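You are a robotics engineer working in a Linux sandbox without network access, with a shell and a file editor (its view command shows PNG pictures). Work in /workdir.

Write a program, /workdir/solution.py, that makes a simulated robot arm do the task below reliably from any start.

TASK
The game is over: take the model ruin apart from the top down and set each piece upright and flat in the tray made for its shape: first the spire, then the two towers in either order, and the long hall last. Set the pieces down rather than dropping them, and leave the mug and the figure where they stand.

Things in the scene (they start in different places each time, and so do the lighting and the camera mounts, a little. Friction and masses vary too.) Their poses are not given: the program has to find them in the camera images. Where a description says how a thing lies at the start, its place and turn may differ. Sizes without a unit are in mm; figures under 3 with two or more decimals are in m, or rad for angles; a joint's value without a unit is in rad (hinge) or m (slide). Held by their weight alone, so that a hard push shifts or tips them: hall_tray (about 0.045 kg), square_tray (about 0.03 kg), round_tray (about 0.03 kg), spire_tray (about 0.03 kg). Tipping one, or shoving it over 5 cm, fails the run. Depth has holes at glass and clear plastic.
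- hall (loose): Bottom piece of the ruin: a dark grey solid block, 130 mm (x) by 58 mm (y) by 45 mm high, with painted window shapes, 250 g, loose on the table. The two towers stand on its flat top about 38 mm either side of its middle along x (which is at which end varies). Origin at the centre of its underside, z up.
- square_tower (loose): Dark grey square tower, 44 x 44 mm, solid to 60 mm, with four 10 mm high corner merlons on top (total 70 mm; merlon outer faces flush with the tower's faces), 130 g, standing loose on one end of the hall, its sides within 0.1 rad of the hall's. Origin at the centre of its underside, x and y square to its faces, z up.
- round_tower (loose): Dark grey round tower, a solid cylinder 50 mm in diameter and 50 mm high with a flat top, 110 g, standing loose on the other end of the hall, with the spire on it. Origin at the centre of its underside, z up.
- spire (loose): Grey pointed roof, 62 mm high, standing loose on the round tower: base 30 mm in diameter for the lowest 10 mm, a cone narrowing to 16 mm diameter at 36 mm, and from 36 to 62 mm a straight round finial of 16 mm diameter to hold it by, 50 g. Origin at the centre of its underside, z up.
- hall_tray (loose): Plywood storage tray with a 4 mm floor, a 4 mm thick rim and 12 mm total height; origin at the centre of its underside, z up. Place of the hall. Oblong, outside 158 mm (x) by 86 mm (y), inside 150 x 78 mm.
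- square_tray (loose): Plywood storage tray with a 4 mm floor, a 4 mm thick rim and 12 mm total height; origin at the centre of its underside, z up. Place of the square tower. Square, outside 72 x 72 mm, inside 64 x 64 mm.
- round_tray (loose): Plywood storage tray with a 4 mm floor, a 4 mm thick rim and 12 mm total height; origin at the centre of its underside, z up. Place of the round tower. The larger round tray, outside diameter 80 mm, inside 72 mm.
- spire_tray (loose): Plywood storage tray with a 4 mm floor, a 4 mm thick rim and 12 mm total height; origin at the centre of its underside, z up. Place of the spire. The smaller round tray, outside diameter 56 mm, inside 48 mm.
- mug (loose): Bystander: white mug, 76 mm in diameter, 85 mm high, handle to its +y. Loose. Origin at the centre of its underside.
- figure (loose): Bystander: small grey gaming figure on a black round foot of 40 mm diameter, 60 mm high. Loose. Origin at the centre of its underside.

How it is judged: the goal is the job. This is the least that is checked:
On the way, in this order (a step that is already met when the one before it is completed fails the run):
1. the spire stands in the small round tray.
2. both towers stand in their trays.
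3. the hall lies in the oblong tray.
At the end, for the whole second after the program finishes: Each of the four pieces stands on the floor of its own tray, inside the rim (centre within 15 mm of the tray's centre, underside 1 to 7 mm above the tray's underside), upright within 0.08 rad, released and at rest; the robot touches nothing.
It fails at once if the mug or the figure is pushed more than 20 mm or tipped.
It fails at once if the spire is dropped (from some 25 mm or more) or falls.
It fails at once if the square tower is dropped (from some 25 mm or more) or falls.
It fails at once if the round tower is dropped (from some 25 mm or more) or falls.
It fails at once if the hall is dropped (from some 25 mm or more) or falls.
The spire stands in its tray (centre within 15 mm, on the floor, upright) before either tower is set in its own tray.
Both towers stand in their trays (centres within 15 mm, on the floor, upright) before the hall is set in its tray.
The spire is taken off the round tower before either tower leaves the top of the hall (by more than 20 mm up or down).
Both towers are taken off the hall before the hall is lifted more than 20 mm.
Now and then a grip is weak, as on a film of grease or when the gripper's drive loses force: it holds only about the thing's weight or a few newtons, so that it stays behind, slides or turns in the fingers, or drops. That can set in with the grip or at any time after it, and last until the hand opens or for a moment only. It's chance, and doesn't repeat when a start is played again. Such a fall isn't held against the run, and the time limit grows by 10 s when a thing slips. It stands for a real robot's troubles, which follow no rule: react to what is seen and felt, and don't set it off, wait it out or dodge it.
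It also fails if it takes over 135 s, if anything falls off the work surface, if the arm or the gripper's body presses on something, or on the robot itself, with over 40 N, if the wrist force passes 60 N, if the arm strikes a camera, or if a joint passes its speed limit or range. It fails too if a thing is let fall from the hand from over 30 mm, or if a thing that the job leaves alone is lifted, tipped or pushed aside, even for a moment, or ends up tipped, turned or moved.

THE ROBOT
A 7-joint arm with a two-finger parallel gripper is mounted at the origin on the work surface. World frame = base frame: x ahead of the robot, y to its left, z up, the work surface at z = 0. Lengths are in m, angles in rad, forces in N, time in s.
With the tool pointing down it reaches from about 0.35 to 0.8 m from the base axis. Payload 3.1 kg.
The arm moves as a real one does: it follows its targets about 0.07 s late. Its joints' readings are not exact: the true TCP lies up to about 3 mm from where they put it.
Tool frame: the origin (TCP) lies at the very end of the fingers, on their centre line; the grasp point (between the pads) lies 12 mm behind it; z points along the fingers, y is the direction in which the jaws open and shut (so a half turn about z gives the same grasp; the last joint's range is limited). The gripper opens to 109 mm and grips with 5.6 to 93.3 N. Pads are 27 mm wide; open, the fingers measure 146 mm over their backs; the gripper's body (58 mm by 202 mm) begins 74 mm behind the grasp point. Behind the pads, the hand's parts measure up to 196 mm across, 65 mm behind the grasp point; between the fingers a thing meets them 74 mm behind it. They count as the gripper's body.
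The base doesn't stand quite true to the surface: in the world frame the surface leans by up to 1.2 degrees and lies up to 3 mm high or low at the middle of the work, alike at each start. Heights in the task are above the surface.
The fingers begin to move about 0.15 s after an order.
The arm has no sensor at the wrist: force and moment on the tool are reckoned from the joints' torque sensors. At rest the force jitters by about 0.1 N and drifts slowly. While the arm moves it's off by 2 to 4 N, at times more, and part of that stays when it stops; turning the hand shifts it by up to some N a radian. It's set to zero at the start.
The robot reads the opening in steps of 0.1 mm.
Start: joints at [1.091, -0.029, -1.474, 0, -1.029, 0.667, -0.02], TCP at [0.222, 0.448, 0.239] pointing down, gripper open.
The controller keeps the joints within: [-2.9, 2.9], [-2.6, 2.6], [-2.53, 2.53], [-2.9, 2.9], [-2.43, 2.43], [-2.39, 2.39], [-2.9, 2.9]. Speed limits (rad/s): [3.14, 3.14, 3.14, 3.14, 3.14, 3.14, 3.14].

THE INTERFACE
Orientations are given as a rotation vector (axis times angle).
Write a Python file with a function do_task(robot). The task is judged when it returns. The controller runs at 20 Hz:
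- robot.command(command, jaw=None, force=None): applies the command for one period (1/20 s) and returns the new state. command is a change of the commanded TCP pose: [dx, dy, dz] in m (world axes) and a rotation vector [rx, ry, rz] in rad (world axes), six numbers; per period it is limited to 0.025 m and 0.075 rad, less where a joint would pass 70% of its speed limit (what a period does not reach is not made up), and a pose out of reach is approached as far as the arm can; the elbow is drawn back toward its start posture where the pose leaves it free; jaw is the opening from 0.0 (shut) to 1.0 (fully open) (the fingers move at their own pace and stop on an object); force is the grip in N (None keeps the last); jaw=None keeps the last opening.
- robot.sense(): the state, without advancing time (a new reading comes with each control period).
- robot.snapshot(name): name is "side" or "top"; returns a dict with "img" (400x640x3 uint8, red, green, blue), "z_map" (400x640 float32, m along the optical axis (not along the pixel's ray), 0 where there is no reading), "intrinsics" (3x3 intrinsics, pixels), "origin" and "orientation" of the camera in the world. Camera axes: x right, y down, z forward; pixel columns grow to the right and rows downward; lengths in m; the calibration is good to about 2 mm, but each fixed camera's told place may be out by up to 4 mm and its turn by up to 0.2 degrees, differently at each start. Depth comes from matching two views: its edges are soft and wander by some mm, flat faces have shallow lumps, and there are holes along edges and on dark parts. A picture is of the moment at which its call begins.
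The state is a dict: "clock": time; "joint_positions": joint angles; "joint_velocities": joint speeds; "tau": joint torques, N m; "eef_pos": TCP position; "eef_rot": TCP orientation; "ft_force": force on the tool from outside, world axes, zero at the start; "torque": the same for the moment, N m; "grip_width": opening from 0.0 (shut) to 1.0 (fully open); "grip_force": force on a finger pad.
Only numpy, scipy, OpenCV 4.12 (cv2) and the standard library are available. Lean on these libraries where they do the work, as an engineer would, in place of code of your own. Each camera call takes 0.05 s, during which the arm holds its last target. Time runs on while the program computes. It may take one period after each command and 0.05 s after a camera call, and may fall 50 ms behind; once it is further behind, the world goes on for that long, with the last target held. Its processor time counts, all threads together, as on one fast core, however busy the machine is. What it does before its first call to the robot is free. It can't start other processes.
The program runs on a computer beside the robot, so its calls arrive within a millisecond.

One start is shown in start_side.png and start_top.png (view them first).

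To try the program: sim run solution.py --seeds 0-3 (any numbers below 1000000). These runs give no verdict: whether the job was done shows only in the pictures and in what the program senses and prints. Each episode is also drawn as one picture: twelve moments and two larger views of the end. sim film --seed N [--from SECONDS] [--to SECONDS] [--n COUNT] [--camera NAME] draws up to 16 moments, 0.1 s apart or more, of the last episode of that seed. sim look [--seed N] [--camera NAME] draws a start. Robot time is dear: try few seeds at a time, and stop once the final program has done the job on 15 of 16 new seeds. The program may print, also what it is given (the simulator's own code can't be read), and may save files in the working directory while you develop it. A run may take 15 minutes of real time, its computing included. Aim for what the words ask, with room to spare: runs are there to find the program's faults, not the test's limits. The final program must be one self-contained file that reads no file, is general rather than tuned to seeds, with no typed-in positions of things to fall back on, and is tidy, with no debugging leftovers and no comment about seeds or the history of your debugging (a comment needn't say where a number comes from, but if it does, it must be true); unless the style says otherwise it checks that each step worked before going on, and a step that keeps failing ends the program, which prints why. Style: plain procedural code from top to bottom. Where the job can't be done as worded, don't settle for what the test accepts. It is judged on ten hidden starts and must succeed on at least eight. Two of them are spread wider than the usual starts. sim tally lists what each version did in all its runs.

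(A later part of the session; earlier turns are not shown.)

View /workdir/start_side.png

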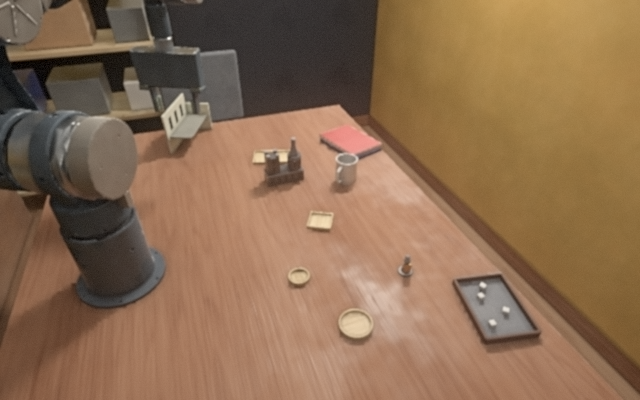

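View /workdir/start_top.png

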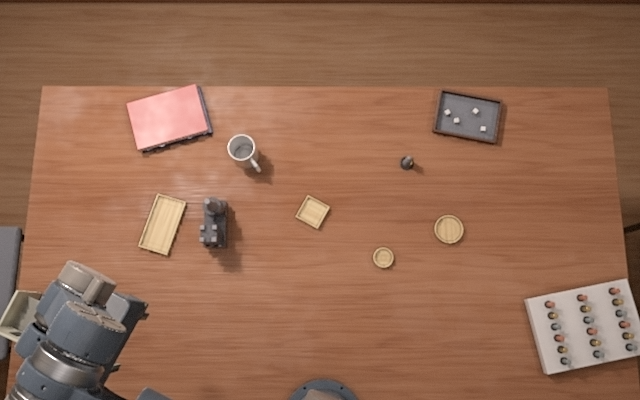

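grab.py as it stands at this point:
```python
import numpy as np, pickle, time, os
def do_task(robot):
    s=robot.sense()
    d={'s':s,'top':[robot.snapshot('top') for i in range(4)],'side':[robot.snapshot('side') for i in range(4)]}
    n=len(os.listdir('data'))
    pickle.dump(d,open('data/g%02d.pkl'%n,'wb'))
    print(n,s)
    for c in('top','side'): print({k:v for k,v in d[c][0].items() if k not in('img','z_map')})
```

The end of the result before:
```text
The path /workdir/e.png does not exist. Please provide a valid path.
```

```bash
cd /workdir; sed -i '/^rows=\[\]/,$d' v2.py; cat >> v2.py <<'E'
rows=[]
for c in('top','side'):
  t=[];hh=[]
  for i in range(12):
    s=D[i]['top'][0];P=cloud(s);m=(s['z_map']>0)&(P[...,2]>.03)&(P[...,2]<.17)&(P[...,0]>.33)&(P[...,0]<.66)&(abs(P[...,1])<.42)
    p=np.median(P[m],0);p[2]=.07
    s=D[i][c][0];q=s['intrinsics']@R.from_rotvec(s['orientation']).inv().apply(p-s['origin']);u,v=q[:2]/q[2]
    im=np.mean([s['img'] for s in D[i][c]],0)[...,::-1]
    P=cloud(s);h=cv2.applyColorMap(np.clip((P[...,2]+.02)/.19*255,0,255).astype('uint8'),cv2.COLORMAP_TURBO);h[s['z_map']==0]=0
    f=lambda im:cv2.resize(cv2.getRectSubPix(im.astype('uint8'),(80,64 if c=='top' else 96),(float(round(u)+.5),float(round(v)+.5))),None,fx=4,fy=4,interpolation=cv2.INTER_CUBIC)
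    t.append(f(im));hh.append(f(h))
  rows=[np.hstack(t[:6]),np.hstack(hh[:6]),np.hstack(t[6:]),np.hstack(hh[6:])]
  cv2.imwrite(c+'_r.png',np.vstack(rows))
E
python3 v2.py
```

View /workdir/top_r.png

View /workdir/side_r.png

```text
0 [ -8.5  -5.4   2.8   4.4   3.9   1.9 -12.9  -5.2   1.8   2.3   2.4   2.4]
1 [-10.9  -1.3   6.3   4.5   4.    2.2  -8.7  -7.4  -2.4   2.4   2.4   4.4]
2 [-11.4  -9.4   3.6   4.5   4.    2.   -8.9 -10.7  -2.4   2.3   2.4   2.5]
3 [-5.6 -8.2 13.   4.4  3.9  2.2 -5.6 -6.7  0.   2.4  2.4  2.3]
4 [ -9.   -7.3   0.4   4.5   4.1   2.  -11.3  -4.7  -0.5   2.4   2.5   2.3]
5 [-10.5  -6.5   2.3   4.4   4.    2.1  -9.   -5.    4.5   2.4   2.5   2.3]
6 [ -8.4 -10.4   1.1   4.4   4.    2.7  -5.4  -8.3   1.9   2.4   2.5   4.5]
7 [-6.8 -8.4 -0.3  4.3  4.   2.  -8.5 -6.4  3.1  2.4  2.5  2.5]
8 [ -7.6  -5.7   4.9   4.5   4.    2.  -11.2  -3.8   0.8   2.3   2.4   2.1]
9 [ -8.7  -7.8   0.9   4.4   4.    2.2 -11.2  -8.2   3.2   2.4   2.5   2. ]
10 [-11.   -5.4   3.2   4.6   4.1   2.2 -11.8  -3.8   3.2   2.4   2.4   2.2]
11 [-10.   -7.1   4.8   4.4   4.1   2.   -9.8  -5.6   8.2   2.4   2.5   1.9]
```

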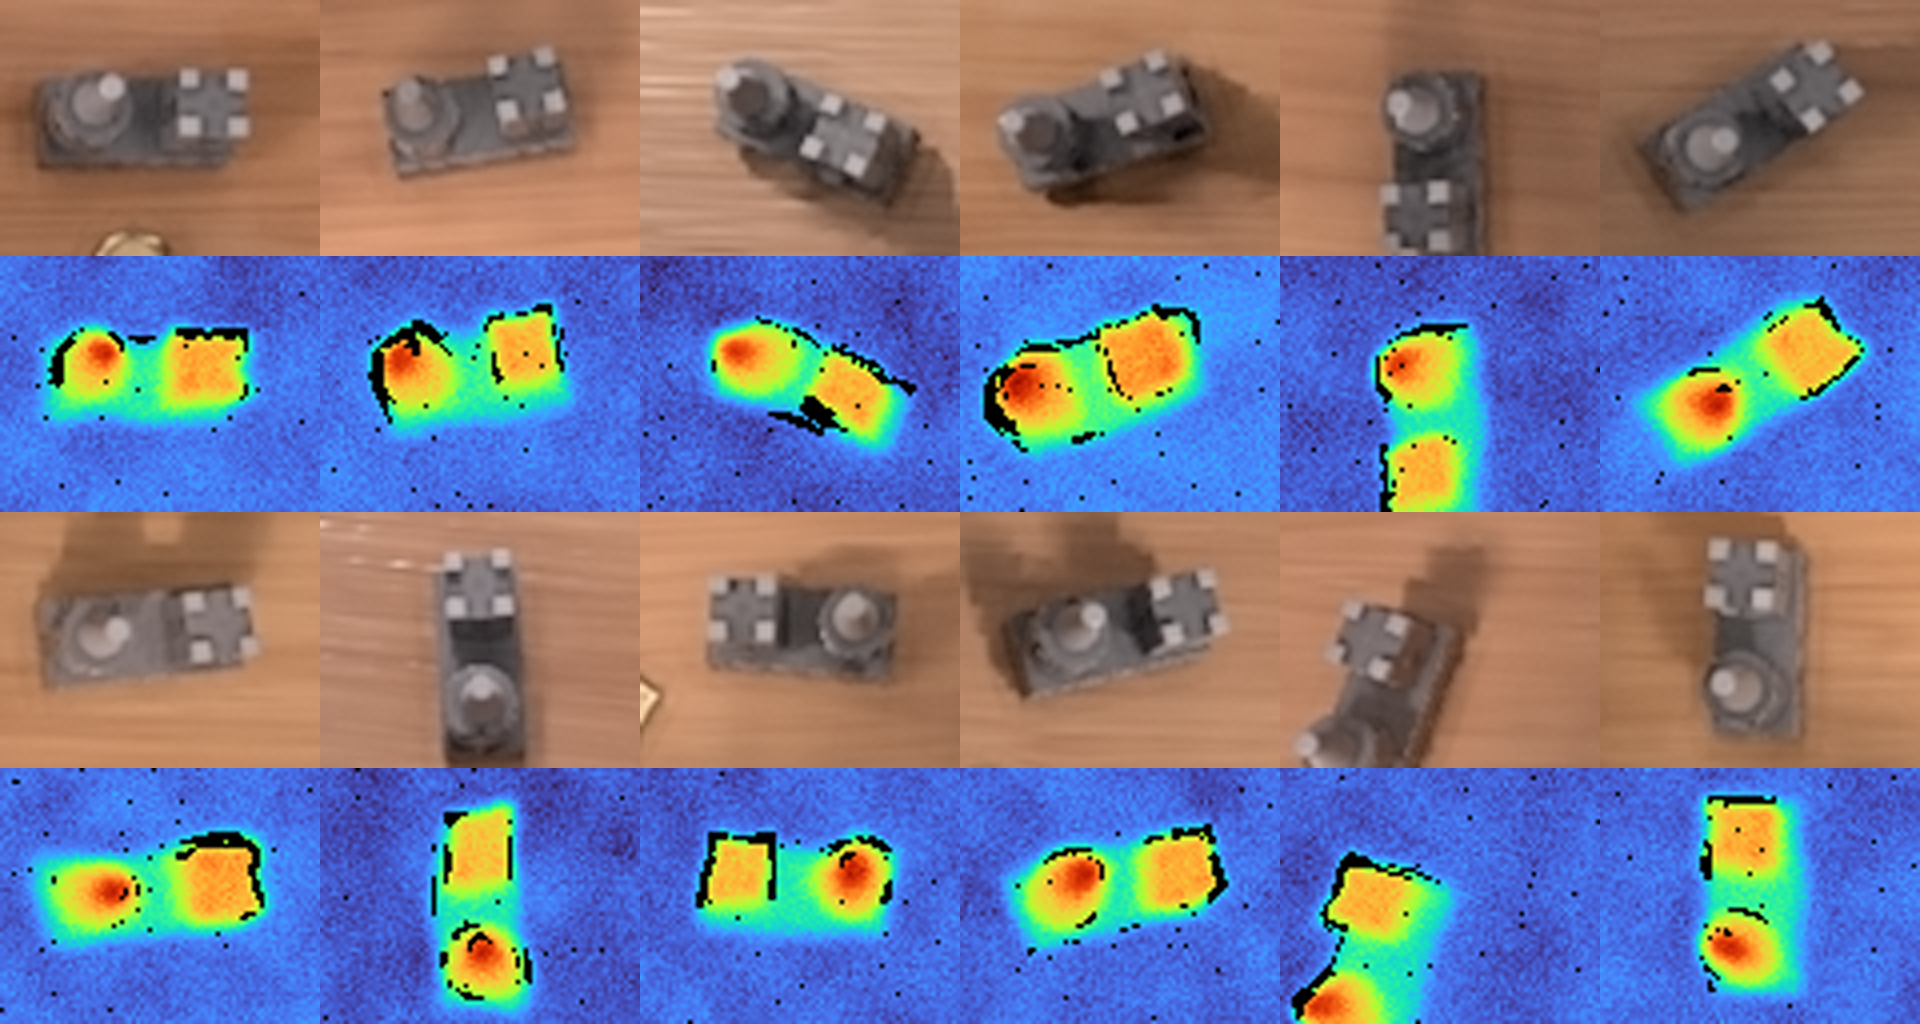

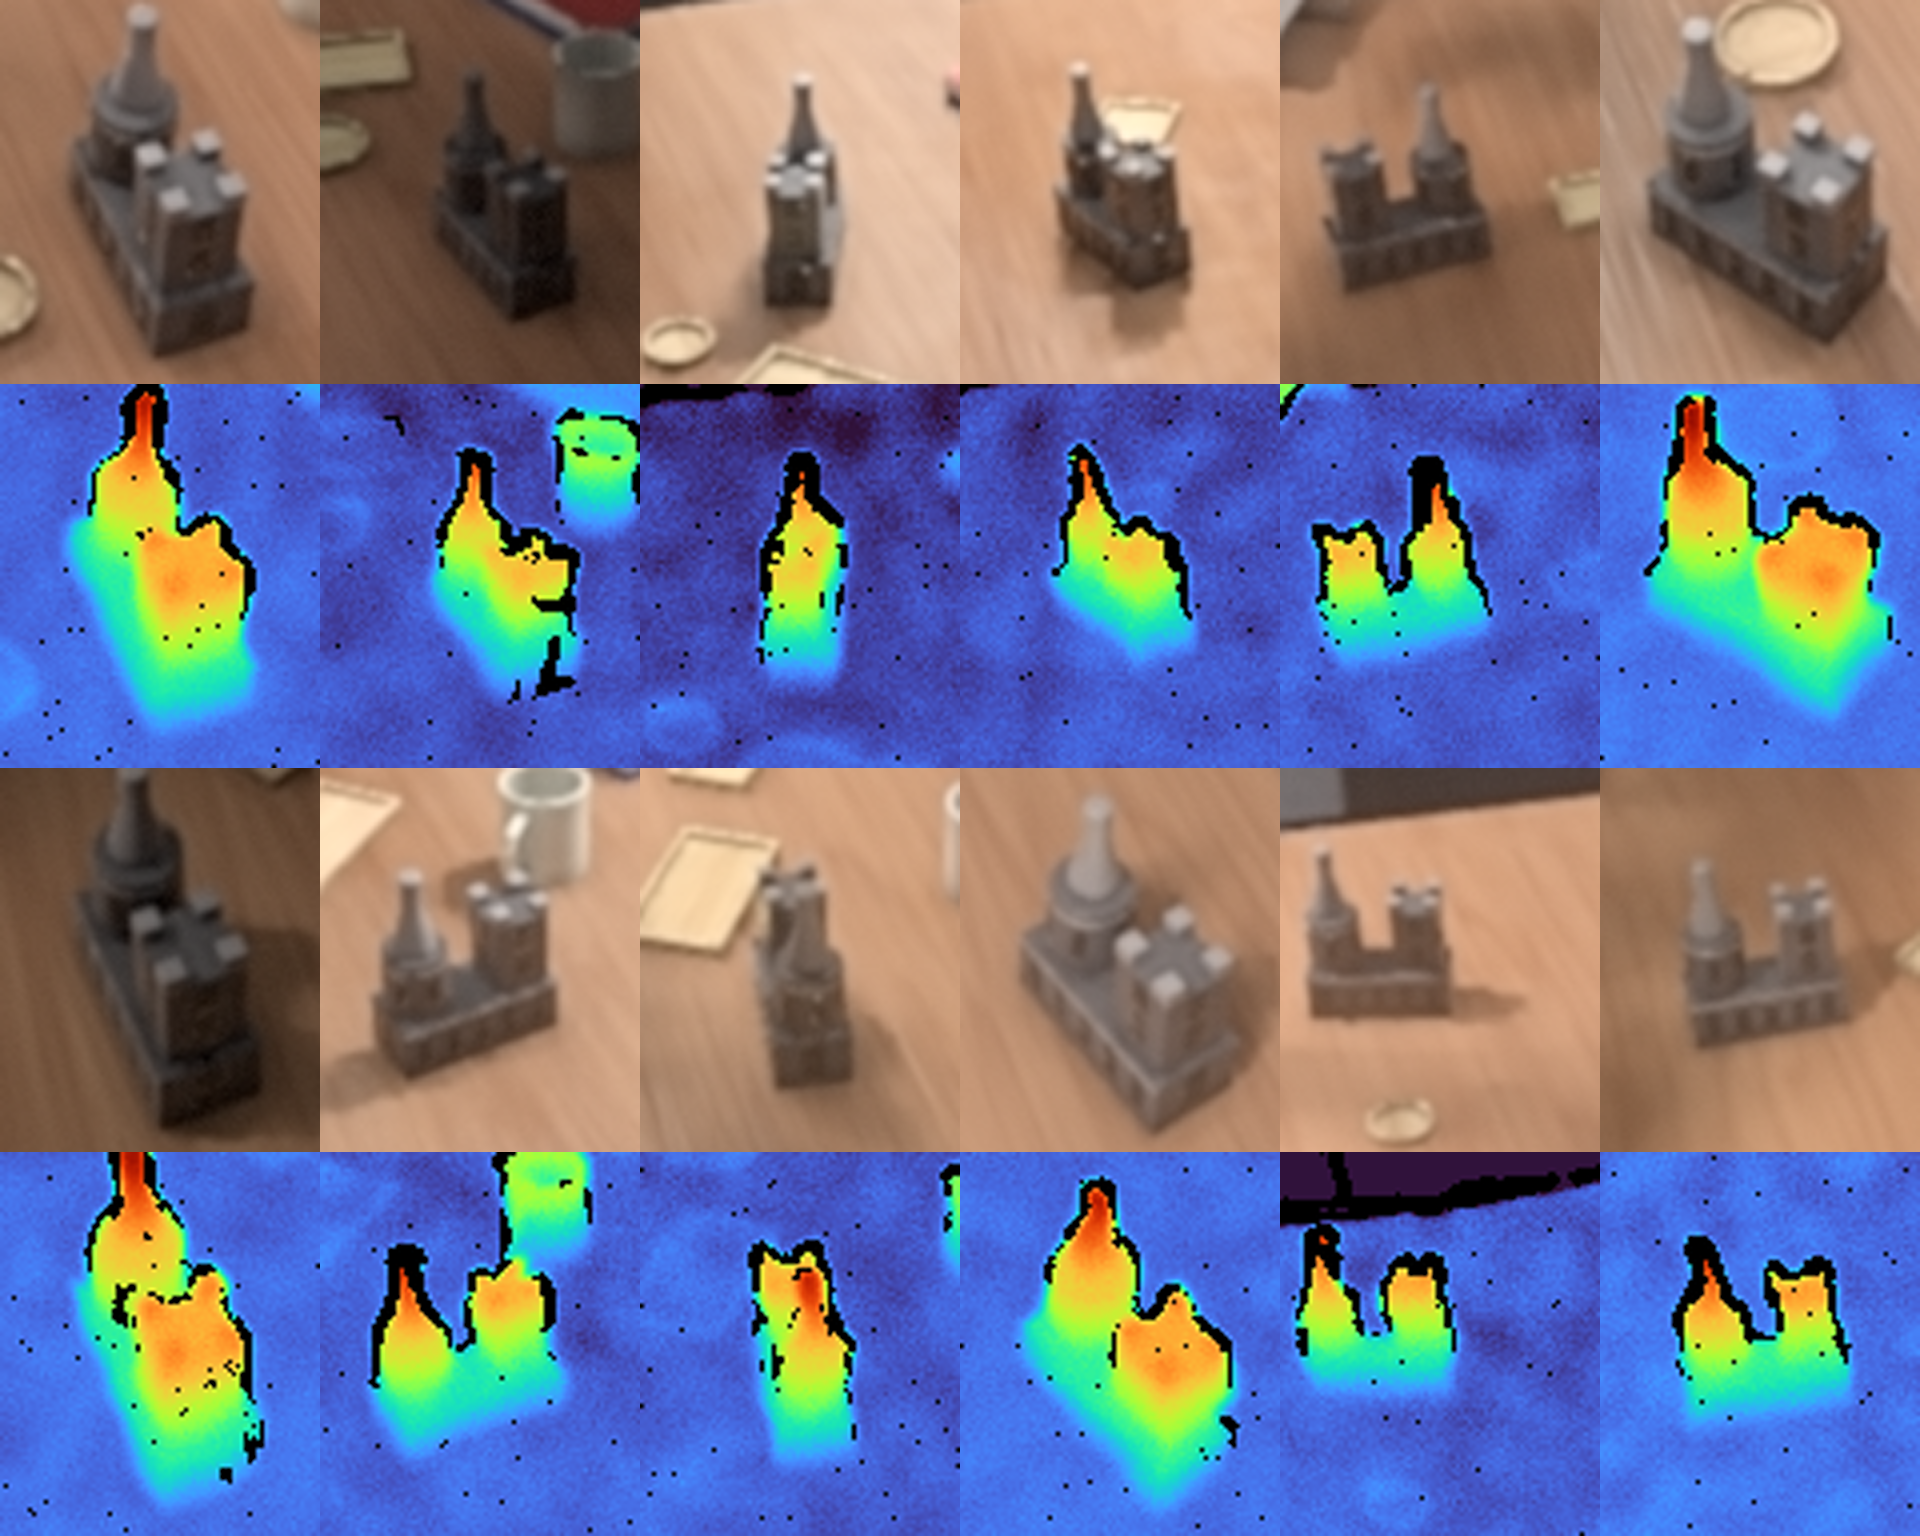

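```bash
cd /workdir; cat > p1.py <<'E'
"""Take the model ruin apart from the top down and set each piece in its tray.

Positions are in the table frame (the world frame levelled to the work surface) unless a
name says otherwise. A pose is a pair (position, Rotation) of a thing's own origin.
"""
import cv2
import numpy as np
from scipy.optimize import least_squares
from scipy.spatial.transform import Rotation

cv2.setNumThreads(1)

# ---------------------------------------------------------------- the things

ORDER = ("spire", "square_tower", "round_tower", "hall")
TRAY_OF = {"spire": "spire_tray", "square_tower": "square_tray",
           "round_tower": "round_tray", "hall": "hall_tray"}
HEIGHT = {"spire": 0.062, "square_tower": 0.070, "round_tower": 0.050, "hall": 0.045}
# Turn after which a thing looks the same again; round things are not listed.
SYMMETRY = {"square_tower": np.pi / 2, "square_tray": np.pi / 2, "hall": np.pi, "hall_tray": np.pi}
TOWER_OFFSET = 0.038
TRAY_FLOOR = 0.004
TRAY_HEIGHT = 0.012


def prism(low, high, z0, z1):
    """Faces of the convex solid between two counter-clockwise outlines."""
    low, high = np.c_[low, np.full(len(low), z0)], np.c_[high, np.full(len(high), z1)]
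    sides = [np.array([low[i - 1], low[i], high[i], high[i - 1]]) for i in range(len(low))]
    return sides + [high, low[::-1]]


def box(length, width, z0, z1, x=0.0, y=0.0):
    outline = np.array([[1, 1], [-1, 1], [-1, -1], [1, -1]]) * [length / 2, width / 2] + [x, y]
    return prism(outline, outline, z0, z1)


def cone(low_diameter, high_diameter, z0, z1, sides=12):
    angle = np.arange(sides) * 2 * np.pi / sides
    ring = np.c_[np.cos(angle), np.sin(angle)] / (1 + np.cos(np.pi / sides))
    return prism(ring * low_diameter, ring * high_diameter, z0, z1)


def mesh(*parts):
    """Join convex parts, listed from the bottom up, into one model."""
    faces = [face for part in parts for face in part]
    ends = np.cumsum([len(face) for face in faces])
    return {"points": np.vstack(faces),
            "spans": [slice(end - len(face), end) for face, end in zip(faces, ends)],
            "corners": np.array([face[0] for face in faces]),
            "normals": np.array([np.cross(face[1] - face[0], face[2] - face[1]) for face in faces])}


MODEL = {
    "hall": mesh(box(0.130, 0.058, 0, 0.045)),
    "square_tower": mesh(box(0.044, 0.044, 0, 0.060),
                         *[box(0.011, 0.011, 0.060, 0.070, x, y)
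                           for x in (-0.0165, 0.0165) for y in (-0.0165, 0.0165)]),
    "round_tower": mesh(cone(0.050, 0.050, 0, 0.050, 16)),
    "spire": mesh(cone(0.030, 0.030, 0, 0.010), cone(0.030, 0.016, 0.010, 0.036),
                  cone(0.016, 0.016, 0.036, 0.062)),
    "hall_tray": mesh(box(0.158, 0.086, 0, TRAY_HEIGHT)),
    "square_tray": mesh(box(0.072, 0.072, 0, TRAY_HEIGHT)),
    "round_tray": mesh(cone(0.080, 0.080, 0, TRAY_HEIGHT, 24)),
    "spire_tray": mesh(cone(0.056, 0.056, 0, TRAY_HEIGHT, 24)),
}


def upright(x, y, z, yaw=0.0):
    return np.array([x, y, z]), Rotation.from_euler("z", yaw)


def yaw_of(pose):
    axis = pose[1].apply([1, 0, 0])
    return np.arctan2(axis[1], axis[0])


def lean_of(pose):
    return np.arccos(np.clip(pose[1].apply([0, 0, 1])[2], -1, 1))


def points_of(name, pose):
    return pose[1].apply(MODEL[name]["points"]) + pose[0]


def centre_of(name, pose):
    return pose[0] + pose[1].apply([0, 0, HEIGHT.get(name, TRAY_HEIGHT) / 2])


def wrap(angle, period=2 * np.pi):
    return (angle + period / 2) % period - period / 2


# ---------------------------------------------------------------- cameras

CAMERAS = ("top", "side")
FRAMES = 3
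# Grid over the part of the table that the arm can reach.
GRID_LOW = np.array([0.10, -0.75])
CELL = 0.003
GRID_SHAPE = (280, 500)
GRID_XY = GRID_LOW + CELL * np.dstack(np.indices(GRID_SHAPE))


def take_pictures(robot):
    """One view per camera, averaged over a few frames, with the told mount in the world frame."""
    views = {}
    for camera in CAMERAS:
        shots = [robot.snapshot(camera) for _ in range(FRAMES)]
        depths = np.array([shot["z_map"] for shot in shots])
        views[camera] = {
            "image": np.mean([shot["img"] for shot in shots], axis=0, dtype=np.float32),
            "depth": depths.sum(0) / np.maximum((depths > 0).sum(0), 1),
            "K": np.array(shots[0]["intrinsics"]),
            "origin": np.array(shots[0]["origin"]),
            "axes": Rotation.from_rotvec(shots[0]["orientation"]).as_matrix(),
            "scale": 1.0}
    return views


def project(view, points):
    local = (points - view["origin"]) @ view["axes"] @ view["K"].T
    return local[..., :2] / local[..., 2:]


def cloud(view):
    """The point seen at each pixel, NaN where depth has a hole."""
    rows, columns = np.indices(view["depth"].shape)
    rays = np.dstack([columns, rows, np.ones_like(rows)]) @ (view["axes"] @ np.linalg.inv(view["K"])).T
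    depth = np.where(view["depth"] > 0, view["depth"] * view["scale"], np.nan)
    return view["origin"] + rays * depth[..., None]


def cell_of(xy):
    """Grid indices (row, column) of positions, clipped to the grid."""
    index = np.clip(np.rint((xy - GRID_LOW) / CELL), 0, np.subtract(GRID_SHAPE, 1)).astype(int)
    return index[..., 0], index[..., 1]


def height_map(view):
    """Highest point seen in each grid cell; the robot itself is left out."""
    points = cloud(view)
    robot = (points[..., 2] > 0.20) | (np.hypot(points[..., 0], points[..., 1]) < 0.20)
    robot = cv2.dilate(robot.astype(np.uint8), np.ones((11, 11))) > 0
    points = points[np.isfinite(points[..., 2]) & ~robot]
    heights = np.zeros(GRID_SHAPE, np.float32)
    np.maximum.at(heights, cell_of(points[:, :2]), points[:, 2])
    return cv2.medianBlur(cv2.morphologyEx(heights, cv2.MORPH_CLOSE, np.ones((3, 3))), 3)


def surface_points(view):
    """Four points, spread over the work area, of the plane fitted to the table's depth."""
    points = cloud(view)[::2, ::2].reshape(-1, 3)
    points = points[(abs(points[:, 0] - 0.5) < 0.3) & (abs(points[:, 1]) < 0.55) & (abs(points[:, 2]) < 0.035)]
    design = np.c_[points[:, :2], np.ones(len(points))]
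    keep = np.ones(len(points), bool)
    for _ in range(4):
        plane = np.linalg.lstsq(design[keep], points[keep, 2], rcond=None)[0]
        error = points[:, 2] - design @ plane
        keep = abs(error) < 2.5 * error[keep].std()
    return np.array([[x, y, plane @ [x, y, 1]] for x in (0.33, 0.67) for y in (-0.32, 0.32)])


def adjust_mounts(told, surfaces, marks):
    """Most likely table pose and camera mounts, given that both cameras see the same table.

    surfaces holds each camera's surface_points; marks is a list of {camera: pixel} of tray
    centres. Returns the table's pose in the world and the mounts in the table frame.
    """
    def unpack(x):
        table = np.array([0, 0, x[0]]), Rotation.from_rotvec([x[1], x[2], 0])
        mounts = {}
        for camera, error in zip(CAMERAS, x[3:17].reshape(2, 7)):
            turn = table[1].inv() * Rotation.from_rotvec(error[3:6])
            mounts[camera] = {"origin": table[1].inv().apply(told[camera]["origin"] + error[:3] - table[0]),
                              "axes": turn.as_matrix() @ told[camera]["axes"],
                              "K": told[camera]["K"], "scale": 1 + error[6]}
        return table, mounts

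    def residuals(x):
        mounts = unpack(x)[1]
        out = [x[3:17] / np.tile([0.002] * 3 + [0.0015] * 3 + [0.003], 2)]
        for camera, mount in mounts.items():
            local = (surfaces[camera] - told[camera]["origin"]) @ told[camera]["axes"] * mount["scale"]
            out.append((local @ mount["axes"].T + mount["origin"])[:, 2] / 0.001)
            for mark, xy in zip(marks, x[17:].reshape(-1, 2)):
                out.append((project(mount, np.r_[xy, TRAY_HEIGHT / 2]) - mark[camera]) / 0.35)
        return np.concatenate(out)

    start = np.r_[np.zeros(17), np.tile([0.5, 0.0], len(marks))]
    return unpack(least_squares(residuals, start, method="lm").x)


# ---------------------------------------------------------------- fitting models to pictures

OVERSAMPLE = 4


def draw_faces(view, window, poses):
    """Oversampled picture of a window in which each visible face has its own number (0: none)."""
    left, top, width, height = window
    labels = np.zeros((height * OVERSAMPLE, width * OVERSAMPLE), np.uint8)
    first = dict(zip(poses, np.cumsum([1] + [len(MODEL[name]["spans"]) for name in poses])))
    distance = {name: np.linalg.norm(pose[0] - view["origin"]) for name, pose in poses.items()}
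    for name in sorted(poses, key=lambda name: (poses[name][0][2] > 0.035, -distance[name])):
        model, (position, rotation) = MODEL[name], poses[name]
        pixels = (project(view, points_of(name, poses[name])) - [left, top] + 0.5) * OVERSAMPLE - 0.5
        pixels = np.rint(pixels * 16).astype(np.int32)
        eye = (view["origin"] - position) @ rotation.as_matrix()
        for face in np.flatnonzero(((eye - model["corners"]) * model["normals"]).sum(1) > 0):
            cv2.fillConvexPoly(labels, pixels[model["spans"][face]], int(first[name] + face), cv2.LINE_8, 4)
    return labels


def cut_patch(view, points, image, margin=7):
    """The part of an image around some points, with what stands in front of them masked out."""
    pixels = project(view, points)
    size = np.array(image.shape[1::-1])
    left, top = np.clip(pixels.min(0) - margin, 0, size - 8).astype(int)
    right, bottom = np.clip(pixels.max(0) + margin, [left + 8, top + 8], size).astype(int)
    area = np.s_[top:bottom, left:right]
    nearest = ((points - view["origin"]) @ view["axes"][:, 2]).min()
    depth = view["depth"][area] * view["scale"]
    hidden = cv2.dilate(((depth > 0) & (depth < nearest - 0.04)).astype(np.uint8), np.ones((7, 7))) > 0
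    values = image[area].reshape(bottom - top, right - left, -1)
    return {"view": view, "window": (left, top, right - left, bottom - top),
            "values": np.ascontiguousarray(values), "seen": ~hidden}


def shrink(patch, picture):
    """An oversampled picture as the camera would show it."""
    small = cv2.resize(picture, patch["window"][2:], interpolation=cv2.INTER_AREA)
    return cv2.GaussianBlur(small.astype(np.float32), (0, 0), patch["blur"]).reshape(*small.shape[:2], -1)


def fill_background(patch, covered):
    """The patch with the covered pixels filled in from their surroundings."""
    free = (cv2.dilate(covered.astype(np.uint8), np.ones((3, 3))) == 0).astype(np.float32)
    total, weight = 0.0, 1e-12
    for sigma, share in ((1.2, 1.0), (5.0, 0.003)):
        total += share * cv2.GaussianBlur(patch["values"] * free[..., None], (0, 0), sigma)
        weight += share * cv2.GaussianBlur(free, (0, 0), sigma)
    return total / weight[..., None]


def face_colours(patch, labels):
    """Look-up table of each face's mean colour in the patch, with opacity as fourth channel."""
    fine = cv2.resize(patch["values"], labels.shape[::-1], interpolation=cv2.INTER_LINEAR)[::2, ::2]
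    index = labels[::2, ::2].ravel()
    sums = np.array([np.bincount(index, channel.ravel(), 256) for channel in cv2.split(fine)]).T
    counts = np.bincount(index, minlength=256)[:, None]
    table = np.c_[(sums + sums[1:].sum(0) / max(counts[1:].sum(), 1)) / (counts + 1), np.full(256, 255)]
    table[0] = 0
    return np.rint(table).astype(np.uint8)[None]


def colour_error(patch, labels, colours, background):
    drawn = shrink(patch, cv2.LUT(cv2.merge([labels] * 4), colours))
    error = drawn[..., :3] + (1 - drawn[..., 3:] / 255) * background - patch["values"]
    return error[patch["seen"]] / patch["brightness"]


def nudge(name, pose, change):
    """The pose shifted and turned about the thing's centre by the six numbers in change."""
    turn, centre = Rotation.from_rotvec(change[3:]), centre_of(name, pose)
    return centre + change[:3] + turn.apply(pose[0] - centre), turn * pose[1]


def piece_patches(views, points, margin=7):
    patches = [cut_patch(view, points, view["image"], margin) for view in views.values()]
    for patch in patches:
        patch.update(blur=0.7, brightness=float(patch["values"].mean()))
    return patches


def fit_pieces(patches, poses, names, free_lean=False, rounds=6):
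    """Move the named pieces until their drawn faces match the pictures (robust Gauss-Newton)."""
    poses = dict(poses)
    steps = np.diag([0.001] * 3 + [0.03] * 3)
    unknowns = [(name, axis) for name in names for axis in range(6)
                if axis < 2 or (free_lean and axis < 5)
                or (axis == 5 and (name in SYMMETRY or lean_of(poses[name]) > 0.5))]
    for _ in range(rounds):
        looks = []
        for patch in patches:
            labels = draw_faces(patch["view"], patch["window"], poses)
            looks.append((face_colours(patch, labels), patch.get("background")))
            if looks[-1][1] is None:
                looks[-1] = looks[-1][0], fill_background(patch, shrink(patch, np.sign(labels) * 255)[..., 0] > 80)

        def errors(trial):
            return np.vstack([colour_error(patch, draw_faces(patch["view"], patch["window"], trial), *look)
                              for patch, look in zip(patches, looks)])

        error = errors(poses)
        weight = np.repeat(1 / (1 + (error ** 2).mean(1) / 0.12 ** 2), 3)
        slopes = np.array([(errors({**poses, name: nudge(name, poses[name], steps[axis])})
                            - errors({**poses, name: nudge(name, poses[name], -steps[axis])})).ravel() / 2
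                           for name, axis in unknowns])
        normal = (slopes * weight) @ slopes.T + 0.003 * np.eye(len(unknowns))
        update = np.clip(-1.4 * np.linalg.solve(normal, slopes @ (weight * error.ravel())), -3, 3)
        for (name, axis), amount in zip(unknowns, update):
            poses[name] = nudge(name, poses[name], steps[axis] * amount)
        if abs(update).max() < 0.15:
            break
    return poses, float(np.log1p((error ** 2).mean(1) / 0.12 ** 2).sum())


# ---------------------------------------------------------------- finding the trays

def yellowness(view):
    """How far each pixel's hue lies toward yellow from the table's around it."""
    red, green, blue = cv2.split(cv2.GaussianBlur(view["image"], (0, 0), 0.6))
    hue = np.clip((green - blue) / np.maximum(red - blue, 5), 0, 1)
    coarse = cv2.medianBlur(np.uint8(hue[::4, ::4] * 255), 31)
    return hue - cv2.resize(coarse, hue.shape[::-1]).astype(np.float32) / 255


def fit_tray(view, yellow, name, pose, pieces):
    """Fit a tray's outline to one camera's yellowness. Returns its pose and the match, 0 to 1."""
    patch = cut_patch(view, points_of(name, pose), yellow)
    patch["blur"] = 1.3
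    in_front = shrink(patch, np.sign(draw_faces(view, patch["window"], pieces)) * 255)[..., 0] > 10
    seen = patch["seen"] & ~in_front
    values = np.clip(patch["values"][seen, 0], -0.03, 0.25)
    steps = np.diag([0.0015] * 3 + [0.03] * 3)[[0, 1, 5] if name in SYMMETRY else [0, 1]]

    def cover(trial):
        return shrink(patch, np.sign(draw_faces(view, patch["window"], {name: trial})) * 255)[seen, 0] / 255

    whole = cv2.contourArea(cv2.convexHull(project(view, points_of(name, pose)).astype(np.float32)))
    if not seen.any() or cover(pose).sum() < 0.6 * whole:
        return pose, 0.0
    for _ in range(8):
        inside = cover(pose)
        slopes = [(cover(nudge(name, pose, step)) - cover(nudge(name, pose, -step))) / 2 for step in steps]
        solution = np.linalg.lstsq(np.array([np.ones_like(inside), inside, *slopes]).T, values, rcond=None)[0]
        if solution[1] < 0.02:
            return pose, 0.0
        update = np.clip(solution[2:] / solution[1], -3, 3)
        pose = nudge(name, pose, update @ steps)
        if abs(update).max() < 0.08:
            break
    return pose, float(np.corrcoef(inside, values)[0, 1])


def spot_trays(view, yellow, heights):
    """Rough tray poses, from matching their outlines to the yellow areas on the table."""
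    pixels = project(view, np.dstack([GRID_XY, np.full(GRID_SHAPE, TRAY_HEIGHT / 2)])).astype(np.float32)
    plan = np.clip((cv2.remap(yellow, pixels, None, cv2.INTER_LINEAR) - 0.03) / 0.07, 0, 1)
    tall = cloud(view)[..., 2] > 0.03
    tall = cv2.morphologyEx(np.uint8(tall), cv2.MORPH_CLOSE, np.ones((21, 21)))
    plan[cv2.remap(tall, pixels, None, cv2.INTER_NEAREST) > 0] = 0
    plan[abs(np.linalg.norm(GRID_XY, axis=2) - 0.57) > 0.33] = 0
    trays = {}
    for name in ("hall_tray", "square_tray", "round_tray", "spire_tray"):
        best = (-1.0, None)
        for yaw in np.arange(0, SYMMETRY.get(name, 0.1), 0.13):
            outline = points_of(name, upright(0, 0, 0, yaw))[:, 1::-1] / CELL
            half = np.ceil(abs(outline).max(0)).astype(int) + 4
            template = np.zeros(2 * half[::-1] + 1, np.float32)
            cv2.fillConvexPoly(template, cv2.convexHull(np.int32((outline + half) * 16)), 1, cv2.LINE_8, 4)
            ring = cv2.dilate(template, np.ones((7, 7))) - template
            score = cv2.filter2D(plan, -1, template / template.sum() - ring / ring.sum())
            _, peak, _, (column, row) = cv2.minMaxLoc(score)
            if peak > best[0]:
                best = peak, upright(*GRID_XY[row, column], 0, yaw)
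        if best[0] < 0.4:
            raise RuntimeError(f"the {name} is not to be seen")
        trays[name] = best[1]
        plan[footprint(name, best[1], 0.004)] = 0
    return trays


def footprint(name, pose, margin=0.0):
    """Mask of the grid cells under a thing."""
    mask = np.zeros(GRID_SHAPE, np.uint8)
    outline = np.int32((points_of(name, pose)[:, :2] - GRID_LOW)[:, ::-1] / CELL * 16)
    cv2.fillConvexPoly(mask, cv2.convexHull(outline), 1, cv2.LINE_8, 4)
    return grow(mask, margin) > 0


def grow(grid, margin):
    size = 2 * round(margin / CELL) + 1
    return cv2.dilate(grid, cv2.getStructuringElement(cv2.MORPH_ELLIPSE, (size, size)))


# ---------------------------------------------------------------- finding the ruin

def spot_ruin(heights):
    """Rough poses of the stacked pieces, from the tall blob that has the hall's size."""
    count, blobs = cv2.connectedComponents(np.uint8(heights > 0.03))
    best = (np.inf, None)
    for blob in range(1, count):
        xy, z = GRID_XY[blobs == blob], heights[blobs == blob]
        if not 0.115 < z.max() < 0.18 or len(z) < 200:
            continue
        spire = xy[z > z.max() - 0.012].mean(0)
        for yaw in np.arange(0, 2 * np.pi, 0.05):
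            local = Rotation.from_euler("z", -yaw).apply(np.c_[xy - spire, z])
            on_hall = (abs(local[:, 0] - TOWER_OFFSET) < 0.065) & (abs(local[:, 1]) < 0.029)
            on_square = (abs(local[:, 0] - 2 * TOWER_OFFSET) < 0.022) & (abs(local[:, 1]) < 0.022)
            found = on_hall.sum() / (0.130 * 0.058) + (abs(z[on_square] - 0.105) < 0.02).sum() / 0.044 ** 2
            cost = 2 - found * CELL ** 2 + 0.5 * (1 - on_hall.mean())
            if cost < best[0]:
                best = cost, (spire, yaw)
    if best[0] > 1.1:
        raise RuntimeError("the ruin is not to be seen")
    spire, yaw = best[1]
    along = TOWER_OFFSET * np.array([np.cos(yaw), np.sin(yaw)])
    return {"hall": upright(*spire + along, 0, yaw),
            "square_tower": upright(*spire + 2 * along, HEIGHT["hall"], yaw),
            "round_tower": upright(*spire, HEIGHT["hall"]),
            "spire": upright(*spire, HEIGHT["hall"] + HEIGHT["round_tower"])}


def survey(robot):
    """First look: level the cameras to the table and find the pieces, the trays and the rest."""
    told = take_pictures(robot)
    surfaces = {camera: surface_points(view) for camera, view in told.items()}
    yellow = {camera: yellowness(view) for camera, view in told.items()}
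    table, mounts = adjust_mounts(told, surfaces, [])
    views = {camera: {**told[camera], **mounts[camera]} for camera in CAMERAS}
    heights = height_map(views["top"])
    pieces = spot_ruin(heights)
    trays = spot_trays(views["top"], yellow["top"], heights)

    marks = []
    for name in trays:
        fits = {camera: fit_tray(views[camera], yellow[camera], name, trays[name], pieces) for camera in CAMERAS}
        print(name,[(f[0][0][:2].round(4),round(yaw_of(f[0]),3),round(f[1],2)) for f in fits.values()]) #DBG
        if min(match for _, match in fits.values()) > 0.9:
            marks.append({camera: project(views[camera], centre_of(name, fits[camera][0])) for camera in CAMERAS})
    table, mounts = adjust_mounts(told, surfaces, marks)
    views = {camera: {**told[camera], **mounts[camera]} for camera in CAMERAS}

    heights = height_map(views["top"])
    pieces = spot_ruin(heights)
    patches = piece_patches(views, np.vstack([points_of(*item) for item in pieces.items()]))
    pieces = fit_pieces(patches, pieces, ORDER, rounds=8)[0]
    for name in trays:
        trays[name], match = fit_tray(views["top"], yellow["top"], name, trays[name], pieces)
        if match < 0.7:
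            raise RuntimeError(f"the {name} is not seen clearly")
        f=fit_tray(views['side'], yellow['side'], name, trays[name], pieces);print('   d',((f[0][0]-trays[name][0])*1000).round(1)) #DBG
    clutter = np.where(footprint("hall", pieces["hall"], 0.02), 0, heights)
    return {"table": table, "mounts": mounts, "pieces": pieces, "trays": trays, "clutter": clutter, 'views':views}
E
cat > t1.py <<'E'
import pickle,time,sys,cv2,numpy as np
import p1 as S
class Rb:
    def __init__(s,d): s.d=d;s.i=0
    def snapshot(s,c): s.i+=1; return s.d[c][s.i%4]
def overlay(view,poses,name_pts,sc=5,size=(64,64)):
    c=S.project(view,name_pts.mean(0));w=(int(c[0]-size[0]/2),int(c[1]-size[1]/2),*size)
    im=cv2.warpAffine(view['image'],np.float32([[1,0,-w[0]],[0,1,-w[1]]]),size)
    im=cv2.resize(np.clip(im*140/im.mean(),0,255).astype('uint8')[...,::-1],None,fx=4,fy=4,interpolation=cv2.INTER_CUBIC)
    L=S.draw_faces(view,w,poses);e=(L!=np.roll(L,1,0))|(L!=np.roll(L,1,1));im[e]=im[e]*.5+np.array([0,127,0])
    return im
if __name__=='__main__':
  T=[];Sd=[];H=[]
  for i in range(12):
    d=pickle.load(open('data/g%02d.pkl'%i,'rb'));t=time.process_time();sc=S.survey(Rb(d));P=sc['pieces']
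    h=P['hall'];loc=lambda n:(h[1].inv().apply(P[n][0]-h[0])[:2]*1000).round(1)
    print(i,'t=%.2f'%(time.process_time()-t),'z',(sc['table'][1].apply([.5,0,0])[2]+sc['table'][0][2]).round(4),sc['table'][1].as_rotvec().round(4),h[0].round(3),loc('square_tower'),round(S.wrap(S.yaw_of(P['square_tower'])-S.yaw_of(h)),3),loc('round_tower'),loc('spire'))
    pts=np.vstack([S.points_of(*k) for k in P.items()])
    T.append(overlay(sc['views']['top'],P,S.centre_of('hall',h)[None]+[0,0,.03],size=(80,72)));Sd.append(overlay(sc['views']['side'],P,S.centre_of('hall',h)[None]+[0,0,.05],size=(80,100)))
    H.append(cv2.applyColorMap(np.uint8(np.clip(sc['clutter']/.1,0,1)*255),cv2.COLORMAP_TURBO)[::-1,::-1])
  cv2.imwrite('d.png',np.vstack([np.hstack(T[:6]),np.hstack(Sd[:6]),np.hstack(T[6:]),np.hstack(Sd[6:])]))
  cv2.imwrite('e.png',np.vstack([np.hstack(H[k*3:k*3+3]) for k in range(4)]))
E
OMP_NUM_THREADS=1 OPENBLAS_NUM_THREADS=1 python3 t1.py
```

View /workdir/d.png

View /workdir/e.png

```text
hall_tray [(array([0.6386, 0.2828]), np.float64(0.553), 0.97), (array([0.6352, 0.2838]), np.float64(0.569), 0.96)]
square_tray [(array([ 0.4877, -0.0172]), np.float64(0.877), 0.99), (array([ 0.4847, -0.017 ]), np.float64(0.862), 0.98)]
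round_tray [(array([0.3601, 0.2789]), np.float64(0.0), 0.99), (array([0.3579, 0.2798]), np.float64(0.0), 0.97)]
spire_tray [(array([ 0.4404, -0.3273]), np.float64(0.0), 0.99), (array([ 0.4372, -0.3263]), np.float64(0.0), 0.97)]
   d [-0.7  0.1  0. ]
   d [-0.1 -0.5  0. ]
   d [0.4 0.1 0. ]
   d [-0.3  0.2  0. ]
0 t=0.91 z 0.0023 [-0.0051  0.0104  0.    ] [ 0.539 -0.33   0.   ] [34.4 -0.4] -0.033 [-38.2   1. ] [-42.3   2.9]
hall_tray [(array([0.5535, 0.431 ]), np.float64(2.92), 1.0), (array([0.5588, 0.4265]), np.float64(2.924), 0.98)]
square_tray [(array([0.517 , 0.3013]), np.float64(1.172), 0.96), (array([0.5235, 0.301 ]), np.float64(1.269), 0.76)]
round_tray [(array([ 0.4546, -0.4499]), np.float64(0.0), 0.96), (array([ 0.4593, -0.4536]), np.float64(0.0), 0.93)]
spire_tray [(array([ 0.5178, -0.1089]), np.float64(0.0), 0.99), (array([ 0.5226, -0.1129]), np.float64(0.0), 0.98)]
   d [ 0.4 -0.2  0. ]
   d [1.5 3.5 0. ]
   d [ 0.2 -0.1  0. ]
   d [ 0.1 -0.2  0. ]
1 t=0.83 z 0.0001 [-0.0046  0.0096  0.    ] [0.604 0.084 0.   ] [35.7  1.8] 0.065 [-37.8  -1.4] [-40.2  -0.1]
hall_tray [(array([0.486, 0.078]), np.float64(2.326), 0.98), (array([0.4875, 0.0878]), np.float64(2.327), 0.94)]
square_tray [(array([ 0.5271, -0.2848]), np.float64(0.025), 0.99), (array([ 0.5277, -0.2765]), np.float64(0.021), 0.97)]
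round_tray [(array([ 0.4025, -0.2164]), np.float64(0.0), 0.99), (array([ 0.404 , -0.2085]), np.float64(0.0), 0.98)]
spire_tray [(array([0.3929, 0.2001]), np.float64(0.0), 0.99), (array([0.3933, 0.208 ]), np.float64(0.0), 0.92)]
   d [0.5 1.4 0. ]
   d [-0.5  0.6  0. ]
   d [0.5 0.  0. ]
   d [-0.4 -0.9  0. ]
2 t=0.81 z 0.0015 [-0.0092  0.0092  0.    ] [0.522 0.288 0.   ] [35.1  0.4] -0.006 [-38.    3.3] [-39.1   2.8]
hall_tray [(array([ 0.3657, -0.2803]), np.float64(2.076), 0.99), (array([ 0.364 , -0.2762]), np.float64(2.079), 0.99)]
square_tray [(array([0.4926, 0.5061]), np.float64(1.077), 0.99), (array([0.493, 0.507]), np.float64(1.04), 0.0)]
round_tray [(array([ 0.6033, -0.4013]), np.float64(0.0), 0.99), (array([ 0.6026, -0.3968]), np.float64(0.0), 0.98)]
spire_tray [(array([ 0.6161, -0.0262]), np.float64(0.0), 0.99), (array([ 0.6139, -0.0204]), np.float64(0.0), 0.98)]
   d [-0.  0.  0.]
   d [0. 0. 0.]
   d [0.5 0.1 0. ]
   d [-0.6  0.9  0. ]
3 t=0.84 z 0.0046 [-0.0069  0.0061  0.    ] [ 0.435  0.31  -0.   ] [32.9  6. ] 0.131 [-41.2   0.5] [-43.7   0.8]
hall_tray [(array([ 0.414 , -0.1038]), np.float64(2.357), 0.99), (array([ 0.4154, -0.0999]), np.float64(2.358), 0.99)]
square_tray [(array([0.5037, 0.3397]), np.float64(1.527), 0.99), (array([0.5043, 0.3455]), np.float64(1.527), 0.98)]
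round_tray [(array([0.5477, 0.1139]), np.float64(0.0), 0.99), (array([0.5486, 0.12  ]), np.float64(0.0), 0.98)]
spire_tray [(array([ 0.4932, -0.2603]), np.float64(0.0), 0.99), (array([ 0.4959, -0.2562]), np.float64(0.0), 0.98)]
   d [-0.  -0.2  0. ]
   d [-0.7  0.6  0. ]
   d [-0.5  1.2  0. ]
   d [ 1. -0.  0.]
4 t=0.69 z 0.0002 [-0.0061  0.0103  0.    ] [0.332 0.306 0.   ] [36.9 -1. ] 0.011 [-35.2  -1. ] [-33.7  -1.2]
hall_tray [(array([0.3614, 0.2419]), np.float64(2.053), 0.99), (array([0.3595, 0.2454]), np.float64(2.042), 0.92)]
square_tray [(array([0.6244, 0.0413]), np.float64(1.201), 0.99), (array([0.6258, 0.0452]), np.float64(1.21), 0.91)]
round_tray [(array([ 0.4789, -0.1514]), np.float64(0.0), 0.99), (array([ 0.4794, -0.1504]), np.float64(0.0), 0.99)]
spire_tray [(array([0.5509, 0.444 ]), np.float64(0.0), 0.98), (array([0.5501, 0.449 ]), np.float64(0.0), 0.93)]
   d [-1.2  0.2  0. ]
   d [1.2 1.1 0. ]
   d [ 0.3 -1.1  0. ]
   d [-0.3  1.1  0. ]
5 t=0.98 z 0.0039 [-0.0058  0.0098  0.    ] [ 0.415 -0.303  0.   ] [37.8  2.1] 0.066 [-36.2   1.5] [-41.5   3. ]
Traceback (most recent call last):
  File "/workdir/t1.py", line 15, in <module>
    d=pickle.load(open('data/g%02d.pkl'%i,'rb'));t=time.process_time();sc=S.survey(Rb(d));P=sc['pieces']
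                                                                          ~~~~~~~~^^^^^^^
  File "/workdir/p1.py", line 426, in survey
    trays = spot_trays(views["top"], yellow["top"], heights)
  File "/workdir/p1.py", line 369, in spot_trays
    raise RuntimeError(f"the {name} is not to be seen")
RuntimeError: the spire_tray is not to be seen
```

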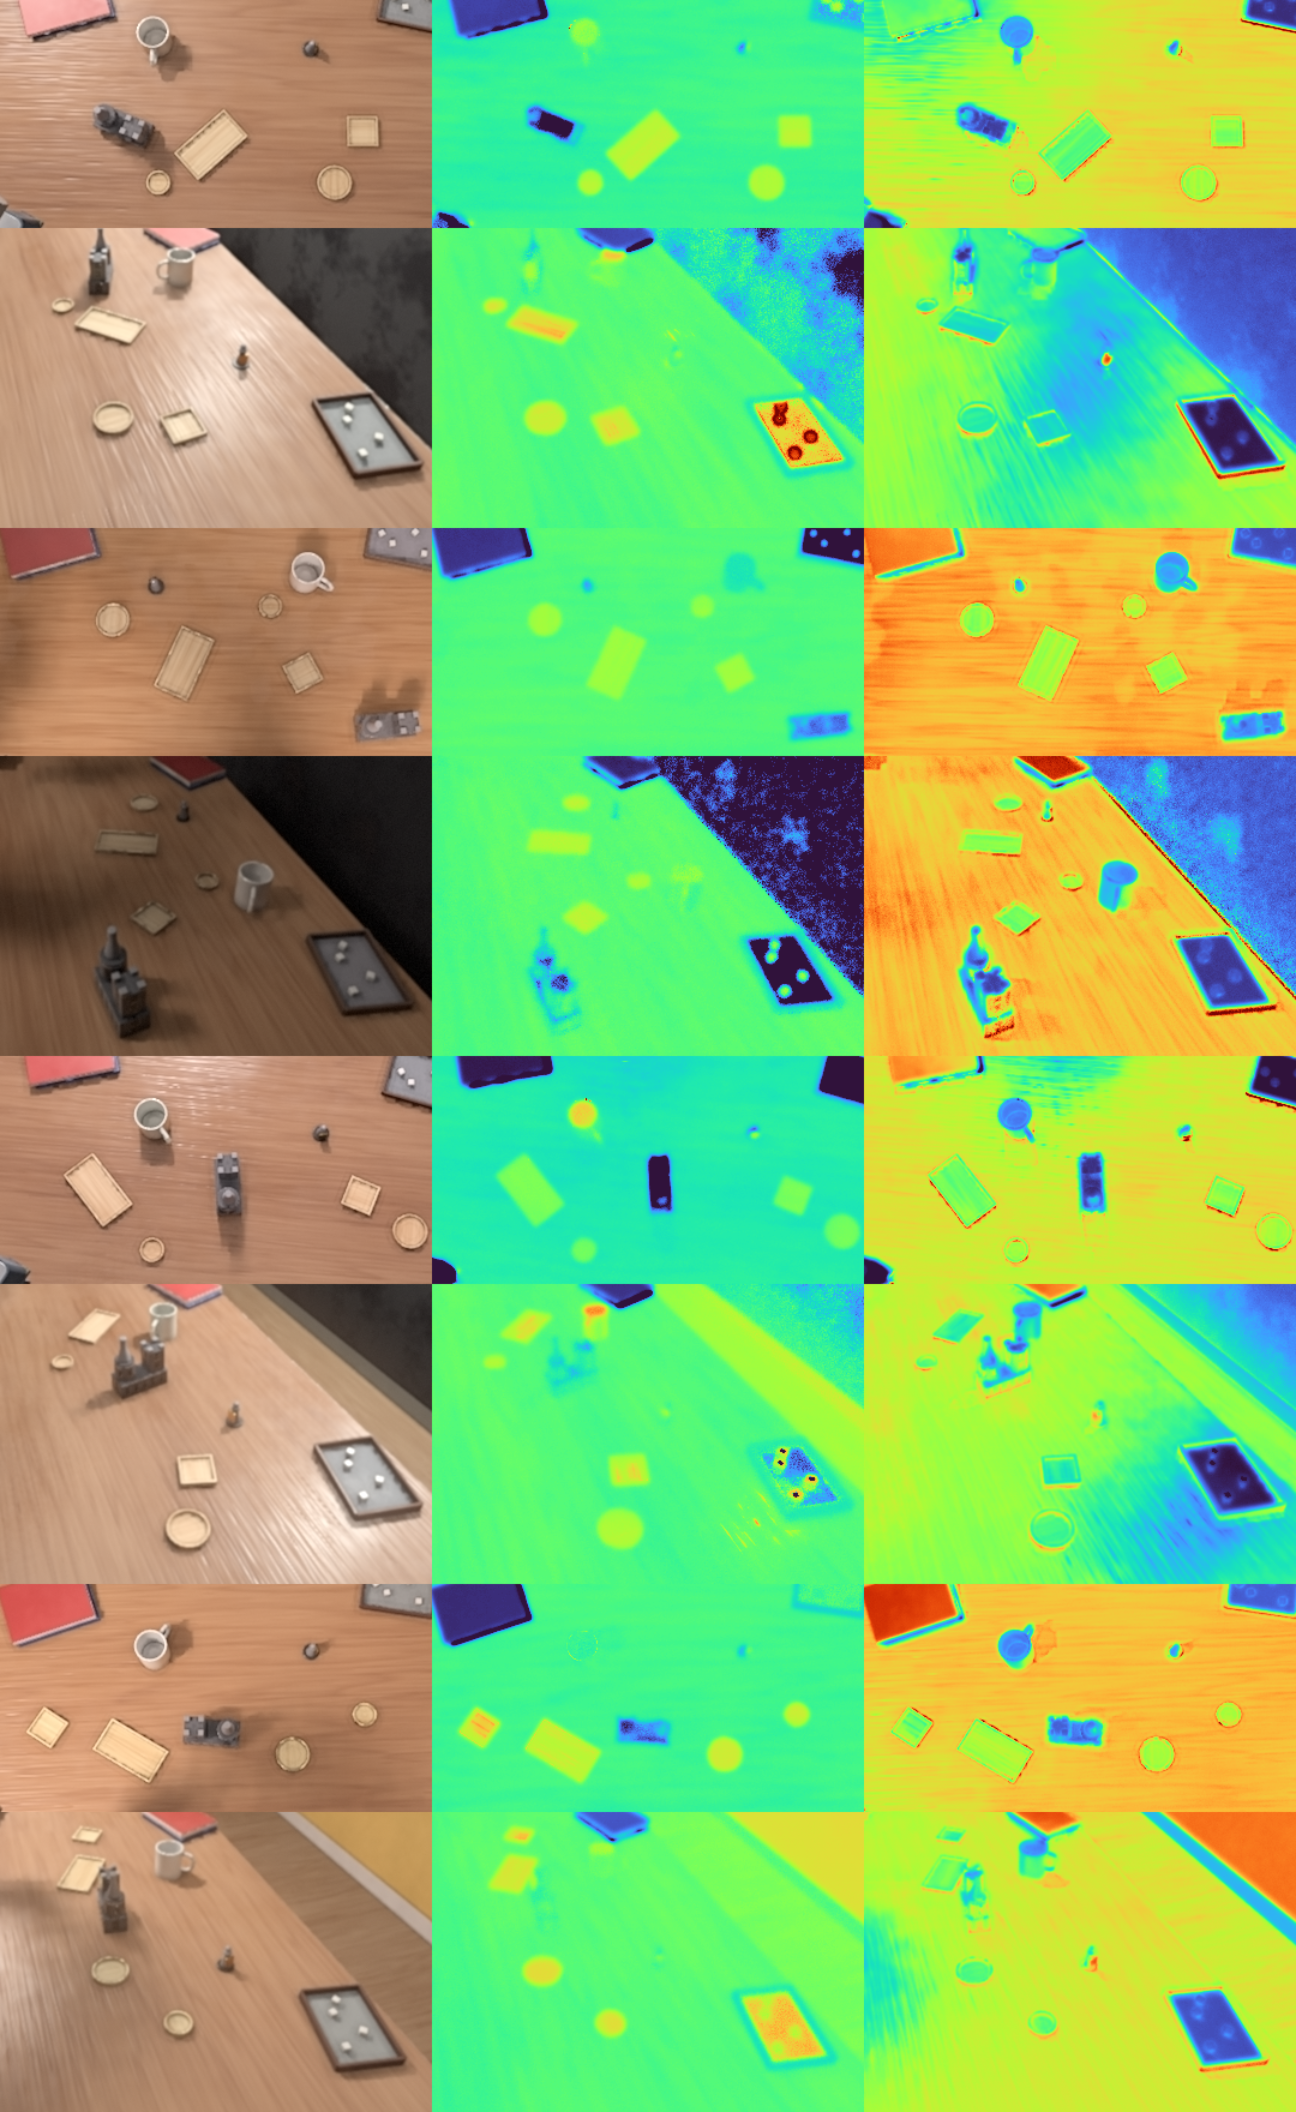

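```text
The path /workdir/e.png does not exist. Please provide a valid path.
```

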